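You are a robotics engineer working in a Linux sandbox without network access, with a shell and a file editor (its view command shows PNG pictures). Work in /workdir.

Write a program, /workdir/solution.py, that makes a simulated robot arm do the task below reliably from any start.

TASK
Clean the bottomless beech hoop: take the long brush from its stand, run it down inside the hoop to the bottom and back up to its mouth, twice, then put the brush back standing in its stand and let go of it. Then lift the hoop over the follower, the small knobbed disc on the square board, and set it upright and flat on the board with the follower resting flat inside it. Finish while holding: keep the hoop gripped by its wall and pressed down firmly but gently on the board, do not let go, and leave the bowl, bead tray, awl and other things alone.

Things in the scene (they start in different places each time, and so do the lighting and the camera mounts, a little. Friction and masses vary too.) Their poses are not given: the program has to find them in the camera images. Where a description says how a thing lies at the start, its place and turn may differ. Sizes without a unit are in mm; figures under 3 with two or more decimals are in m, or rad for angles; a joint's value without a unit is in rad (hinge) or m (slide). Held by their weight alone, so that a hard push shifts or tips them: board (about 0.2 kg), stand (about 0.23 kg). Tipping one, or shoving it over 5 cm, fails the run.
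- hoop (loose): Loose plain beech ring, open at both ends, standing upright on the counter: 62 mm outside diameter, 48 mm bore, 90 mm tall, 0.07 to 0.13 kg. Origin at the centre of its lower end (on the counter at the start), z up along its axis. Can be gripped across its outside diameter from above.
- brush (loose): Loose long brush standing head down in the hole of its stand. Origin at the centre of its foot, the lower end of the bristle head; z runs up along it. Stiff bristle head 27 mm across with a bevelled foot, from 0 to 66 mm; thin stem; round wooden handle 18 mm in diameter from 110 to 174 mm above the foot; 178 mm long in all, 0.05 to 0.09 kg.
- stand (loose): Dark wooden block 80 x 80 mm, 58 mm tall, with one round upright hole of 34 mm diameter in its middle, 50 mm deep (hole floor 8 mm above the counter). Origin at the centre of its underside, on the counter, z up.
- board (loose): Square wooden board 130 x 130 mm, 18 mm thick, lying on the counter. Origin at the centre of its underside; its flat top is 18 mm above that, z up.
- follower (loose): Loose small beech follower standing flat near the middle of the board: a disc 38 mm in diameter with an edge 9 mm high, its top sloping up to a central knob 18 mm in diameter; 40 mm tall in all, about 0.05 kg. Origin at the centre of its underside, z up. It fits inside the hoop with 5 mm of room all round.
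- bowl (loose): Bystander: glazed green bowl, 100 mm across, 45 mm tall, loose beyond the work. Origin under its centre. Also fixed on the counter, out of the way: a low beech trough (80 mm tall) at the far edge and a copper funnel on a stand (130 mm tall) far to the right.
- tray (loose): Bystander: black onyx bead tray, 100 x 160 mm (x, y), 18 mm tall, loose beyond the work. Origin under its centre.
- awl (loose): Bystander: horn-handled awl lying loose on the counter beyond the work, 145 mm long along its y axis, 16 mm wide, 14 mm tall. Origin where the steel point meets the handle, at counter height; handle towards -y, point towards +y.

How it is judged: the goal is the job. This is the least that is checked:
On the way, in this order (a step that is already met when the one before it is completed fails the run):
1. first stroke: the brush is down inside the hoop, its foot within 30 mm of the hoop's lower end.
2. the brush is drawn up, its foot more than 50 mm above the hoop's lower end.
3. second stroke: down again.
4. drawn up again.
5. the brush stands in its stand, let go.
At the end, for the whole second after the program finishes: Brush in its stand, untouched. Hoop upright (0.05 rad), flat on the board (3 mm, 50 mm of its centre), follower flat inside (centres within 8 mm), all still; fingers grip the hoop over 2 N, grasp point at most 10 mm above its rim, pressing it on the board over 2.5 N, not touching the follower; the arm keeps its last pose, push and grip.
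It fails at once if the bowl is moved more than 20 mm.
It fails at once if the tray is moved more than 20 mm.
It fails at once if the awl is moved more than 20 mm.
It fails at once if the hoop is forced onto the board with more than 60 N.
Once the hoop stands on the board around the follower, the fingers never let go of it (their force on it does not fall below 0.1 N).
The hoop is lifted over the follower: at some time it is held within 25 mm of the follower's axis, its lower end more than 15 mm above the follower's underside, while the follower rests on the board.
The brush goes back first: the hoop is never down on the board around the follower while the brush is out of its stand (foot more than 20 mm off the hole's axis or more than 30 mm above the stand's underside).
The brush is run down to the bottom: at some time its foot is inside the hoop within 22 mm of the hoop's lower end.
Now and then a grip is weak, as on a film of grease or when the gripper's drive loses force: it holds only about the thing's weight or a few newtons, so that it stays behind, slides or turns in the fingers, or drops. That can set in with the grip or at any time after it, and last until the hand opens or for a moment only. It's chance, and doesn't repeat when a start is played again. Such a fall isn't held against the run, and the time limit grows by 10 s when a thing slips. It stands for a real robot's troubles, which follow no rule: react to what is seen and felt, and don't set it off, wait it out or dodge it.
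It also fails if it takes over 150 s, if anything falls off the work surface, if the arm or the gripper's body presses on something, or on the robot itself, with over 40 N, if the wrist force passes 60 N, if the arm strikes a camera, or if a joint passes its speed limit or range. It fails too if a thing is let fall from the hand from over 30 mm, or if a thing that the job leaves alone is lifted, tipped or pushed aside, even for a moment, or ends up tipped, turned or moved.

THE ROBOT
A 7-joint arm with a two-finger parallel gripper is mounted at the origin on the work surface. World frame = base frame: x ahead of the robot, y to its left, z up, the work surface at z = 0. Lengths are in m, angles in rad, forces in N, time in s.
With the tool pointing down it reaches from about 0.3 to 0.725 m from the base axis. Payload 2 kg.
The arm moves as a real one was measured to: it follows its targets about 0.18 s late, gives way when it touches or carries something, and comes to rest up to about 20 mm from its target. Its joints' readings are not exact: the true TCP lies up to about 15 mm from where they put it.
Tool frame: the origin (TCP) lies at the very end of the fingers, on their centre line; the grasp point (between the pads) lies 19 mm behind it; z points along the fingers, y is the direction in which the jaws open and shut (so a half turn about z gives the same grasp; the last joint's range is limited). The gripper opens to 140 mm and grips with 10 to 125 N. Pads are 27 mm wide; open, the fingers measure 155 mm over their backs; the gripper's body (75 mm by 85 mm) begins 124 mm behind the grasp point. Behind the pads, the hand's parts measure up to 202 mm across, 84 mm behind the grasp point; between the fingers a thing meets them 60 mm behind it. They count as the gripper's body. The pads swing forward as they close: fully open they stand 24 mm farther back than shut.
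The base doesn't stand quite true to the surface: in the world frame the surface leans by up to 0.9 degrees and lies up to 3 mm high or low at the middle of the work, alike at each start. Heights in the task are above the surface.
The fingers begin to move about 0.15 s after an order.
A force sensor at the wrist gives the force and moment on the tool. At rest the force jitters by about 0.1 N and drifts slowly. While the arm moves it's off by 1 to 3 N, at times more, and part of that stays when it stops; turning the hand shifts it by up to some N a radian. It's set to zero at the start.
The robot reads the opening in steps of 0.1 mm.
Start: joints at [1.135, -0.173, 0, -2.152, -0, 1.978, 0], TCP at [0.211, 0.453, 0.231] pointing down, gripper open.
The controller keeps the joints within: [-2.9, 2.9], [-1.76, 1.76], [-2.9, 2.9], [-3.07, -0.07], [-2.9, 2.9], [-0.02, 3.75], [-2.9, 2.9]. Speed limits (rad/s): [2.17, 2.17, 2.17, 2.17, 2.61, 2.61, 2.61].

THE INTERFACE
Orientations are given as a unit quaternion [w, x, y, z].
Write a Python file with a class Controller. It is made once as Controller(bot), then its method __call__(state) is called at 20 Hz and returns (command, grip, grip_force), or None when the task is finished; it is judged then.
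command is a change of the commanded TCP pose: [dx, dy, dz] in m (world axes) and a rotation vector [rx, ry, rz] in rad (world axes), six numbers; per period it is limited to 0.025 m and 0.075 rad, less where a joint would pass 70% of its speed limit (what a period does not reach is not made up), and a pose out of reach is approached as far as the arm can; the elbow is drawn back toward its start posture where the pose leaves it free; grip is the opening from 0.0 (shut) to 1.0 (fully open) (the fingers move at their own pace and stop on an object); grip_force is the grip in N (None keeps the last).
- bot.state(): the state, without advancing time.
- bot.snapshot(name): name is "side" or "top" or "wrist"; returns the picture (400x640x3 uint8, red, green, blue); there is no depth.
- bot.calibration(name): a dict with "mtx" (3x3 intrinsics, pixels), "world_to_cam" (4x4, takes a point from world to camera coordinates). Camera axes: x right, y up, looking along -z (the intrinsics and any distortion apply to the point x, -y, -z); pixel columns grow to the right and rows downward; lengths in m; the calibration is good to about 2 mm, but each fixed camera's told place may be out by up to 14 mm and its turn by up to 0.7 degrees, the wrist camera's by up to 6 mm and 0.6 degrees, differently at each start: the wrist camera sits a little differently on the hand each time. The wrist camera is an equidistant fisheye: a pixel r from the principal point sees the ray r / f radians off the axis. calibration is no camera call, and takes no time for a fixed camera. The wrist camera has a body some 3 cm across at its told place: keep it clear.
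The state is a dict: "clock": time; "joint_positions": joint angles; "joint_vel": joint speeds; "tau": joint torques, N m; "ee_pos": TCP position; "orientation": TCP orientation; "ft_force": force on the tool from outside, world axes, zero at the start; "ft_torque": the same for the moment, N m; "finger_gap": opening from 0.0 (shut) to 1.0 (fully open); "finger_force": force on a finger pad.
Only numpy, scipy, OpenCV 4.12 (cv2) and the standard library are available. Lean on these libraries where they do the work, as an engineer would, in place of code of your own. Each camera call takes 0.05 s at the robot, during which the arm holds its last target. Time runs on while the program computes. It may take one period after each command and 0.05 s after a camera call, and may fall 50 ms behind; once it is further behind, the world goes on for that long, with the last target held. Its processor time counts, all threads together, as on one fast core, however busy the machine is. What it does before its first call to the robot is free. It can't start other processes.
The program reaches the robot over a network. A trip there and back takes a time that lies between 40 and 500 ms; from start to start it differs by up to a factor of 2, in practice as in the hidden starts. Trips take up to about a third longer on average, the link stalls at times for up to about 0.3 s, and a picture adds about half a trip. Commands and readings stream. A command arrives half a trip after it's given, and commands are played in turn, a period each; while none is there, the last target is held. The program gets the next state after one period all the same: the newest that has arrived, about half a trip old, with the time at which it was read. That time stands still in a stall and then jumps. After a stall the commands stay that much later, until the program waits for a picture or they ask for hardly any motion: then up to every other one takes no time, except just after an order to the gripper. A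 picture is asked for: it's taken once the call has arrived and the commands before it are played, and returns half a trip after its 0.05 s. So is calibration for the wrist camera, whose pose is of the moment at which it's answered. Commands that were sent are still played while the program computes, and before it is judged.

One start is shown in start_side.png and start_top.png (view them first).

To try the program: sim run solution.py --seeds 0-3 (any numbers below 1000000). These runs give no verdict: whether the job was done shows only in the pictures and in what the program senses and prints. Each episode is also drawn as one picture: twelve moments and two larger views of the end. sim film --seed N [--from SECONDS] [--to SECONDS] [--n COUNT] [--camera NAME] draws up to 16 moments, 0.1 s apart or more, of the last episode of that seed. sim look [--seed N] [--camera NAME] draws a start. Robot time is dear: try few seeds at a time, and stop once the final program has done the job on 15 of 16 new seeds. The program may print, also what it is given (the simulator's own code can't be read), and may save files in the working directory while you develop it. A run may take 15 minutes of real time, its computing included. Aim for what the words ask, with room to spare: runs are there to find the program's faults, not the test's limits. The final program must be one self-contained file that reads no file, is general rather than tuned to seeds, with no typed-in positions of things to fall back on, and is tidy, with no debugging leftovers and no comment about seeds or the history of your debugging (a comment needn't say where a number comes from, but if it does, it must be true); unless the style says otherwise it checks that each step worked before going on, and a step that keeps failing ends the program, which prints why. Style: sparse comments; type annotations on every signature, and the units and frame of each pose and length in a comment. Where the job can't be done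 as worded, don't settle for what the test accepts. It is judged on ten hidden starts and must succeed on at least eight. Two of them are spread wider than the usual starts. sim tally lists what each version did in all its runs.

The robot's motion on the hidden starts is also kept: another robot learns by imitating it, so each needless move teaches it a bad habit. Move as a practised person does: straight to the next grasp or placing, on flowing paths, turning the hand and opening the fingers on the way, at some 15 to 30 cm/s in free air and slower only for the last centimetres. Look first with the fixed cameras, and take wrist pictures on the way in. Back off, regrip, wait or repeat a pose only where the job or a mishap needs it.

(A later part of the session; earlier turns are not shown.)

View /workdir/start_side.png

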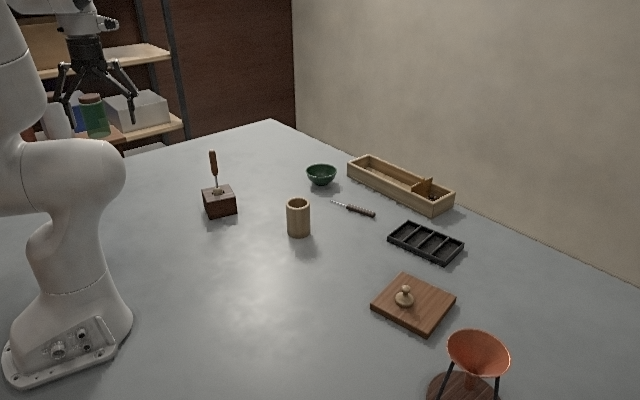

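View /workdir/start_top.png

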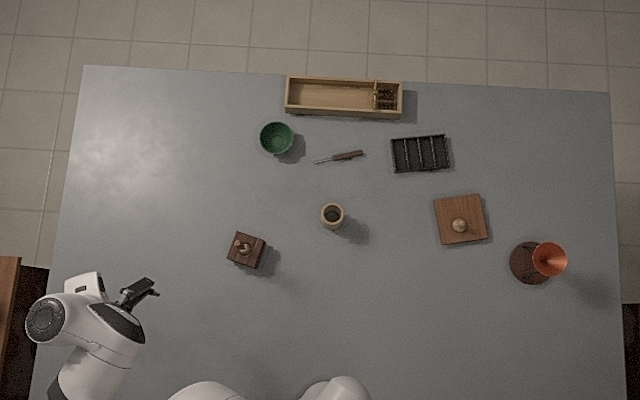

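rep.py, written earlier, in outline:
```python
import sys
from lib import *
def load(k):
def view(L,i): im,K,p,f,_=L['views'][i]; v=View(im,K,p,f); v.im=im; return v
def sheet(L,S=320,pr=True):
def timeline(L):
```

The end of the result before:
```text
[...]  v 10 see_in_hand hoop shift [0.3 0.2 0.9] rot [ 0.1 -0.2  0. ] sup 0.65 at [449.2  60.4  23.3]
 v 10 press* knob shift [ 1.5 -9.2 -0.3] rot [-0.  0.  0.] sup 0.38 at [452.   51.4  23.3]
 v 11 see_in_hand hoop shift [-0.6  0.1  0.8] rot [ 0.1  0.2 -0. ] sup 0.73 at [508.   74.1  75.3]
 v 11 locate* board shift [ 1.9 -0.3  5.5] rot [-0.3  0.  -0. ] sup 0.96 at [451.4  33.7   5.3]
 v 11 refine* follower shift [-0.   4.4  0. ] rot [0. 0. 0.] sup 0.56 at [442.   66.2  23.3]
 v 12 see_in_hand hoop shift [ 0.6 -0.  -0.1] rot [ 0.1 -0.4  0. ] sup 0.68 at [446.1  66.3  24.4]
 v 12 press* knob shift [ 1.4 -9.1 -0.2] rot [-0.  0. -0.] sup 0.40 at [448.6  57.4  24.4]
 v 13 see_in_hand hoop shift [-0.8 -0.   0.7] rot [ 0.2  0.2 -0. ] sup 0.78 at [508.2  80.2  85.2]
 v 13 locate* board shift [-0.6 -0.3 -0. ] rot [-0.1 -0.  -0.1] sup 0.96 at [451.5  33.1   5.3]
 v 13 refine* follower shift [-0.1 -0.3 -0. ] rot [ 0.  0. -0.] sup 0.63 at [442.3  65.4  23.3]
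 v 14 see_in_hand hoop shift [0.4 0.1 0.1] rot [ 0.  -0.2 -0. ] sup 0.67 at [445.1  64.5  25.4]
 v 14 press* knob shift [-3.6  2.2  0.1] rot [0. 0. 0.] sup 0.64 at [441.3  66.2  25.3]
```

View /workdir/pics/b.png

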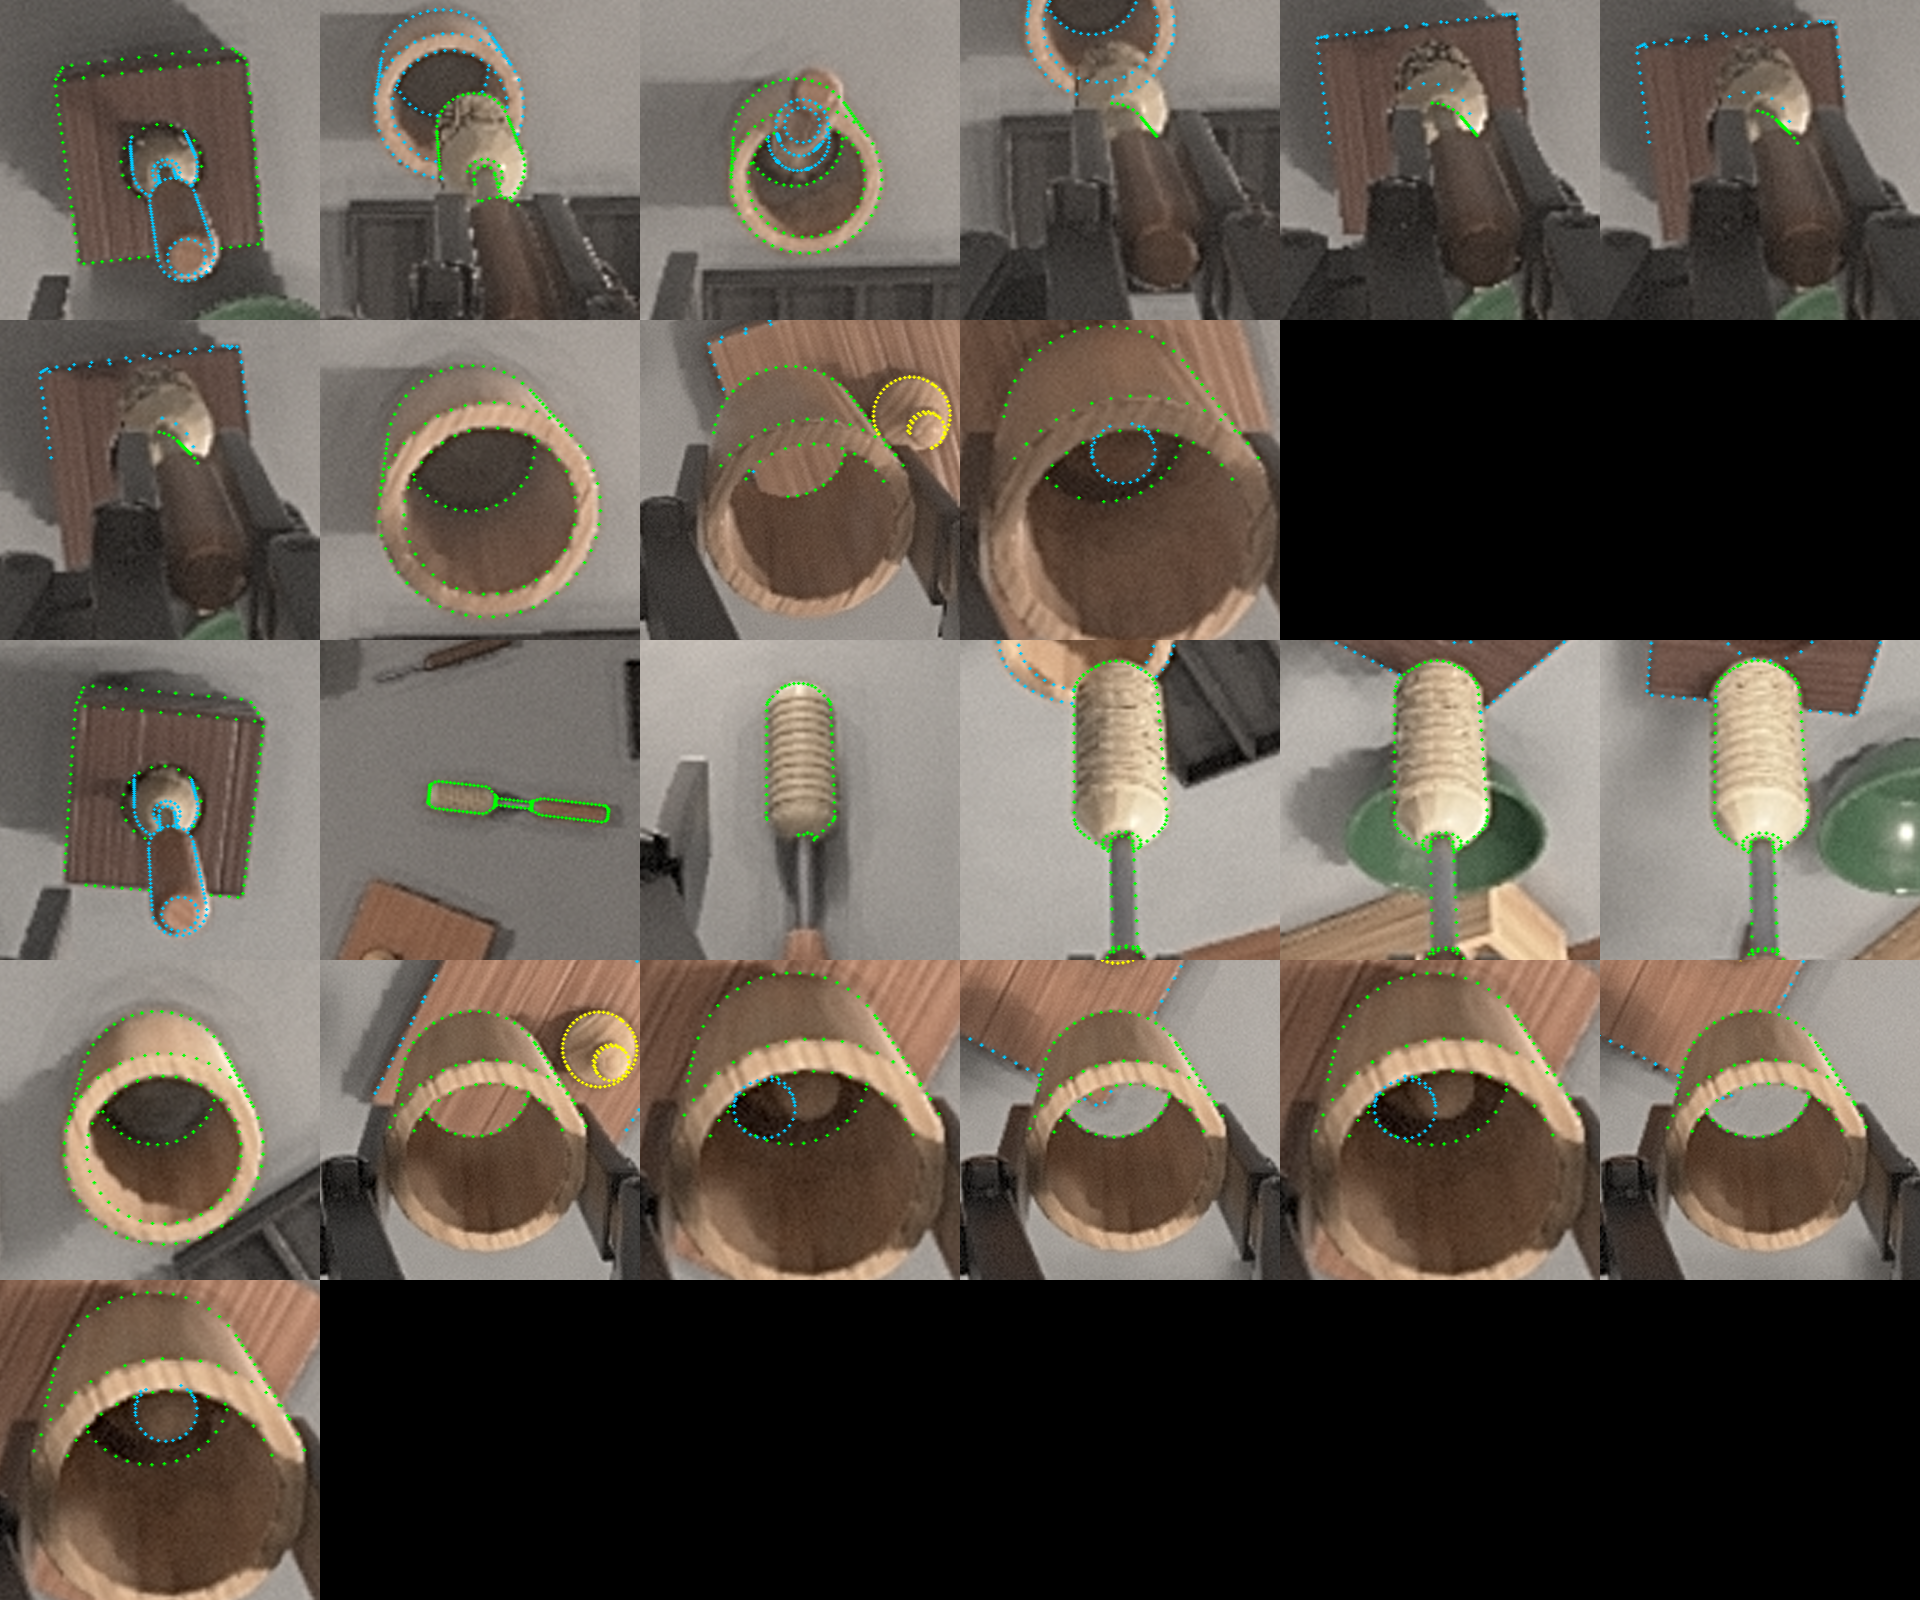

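```bash
cd /workdir; python3 - <<'E'
from rep import *
L=load('-1');plot('a.png',curves(L),1900,200)
L9=load('-2')
ims=[]
for LL,i in ((L9,3),(L9,5),(L9,6)):
    v=view(LL,i);st=LL['log'][LL['views'][i][4]]['st'];T=pose(st);v.im=np.clip(v.im*1.8,0,255).astype(np.uint8)
    f=[f for f in LL['fits'] if f[0]==i and f[1]=='brush'][0]
    ims.append(overlay(v,[Body(BRUSH,f[6])],transform(T,np.array([0,0,0.])),95,600,[]))
save('b.png',grid(ims,3))
E
```

View /workdir/pics/a.png

View /workdir/pics/b.png

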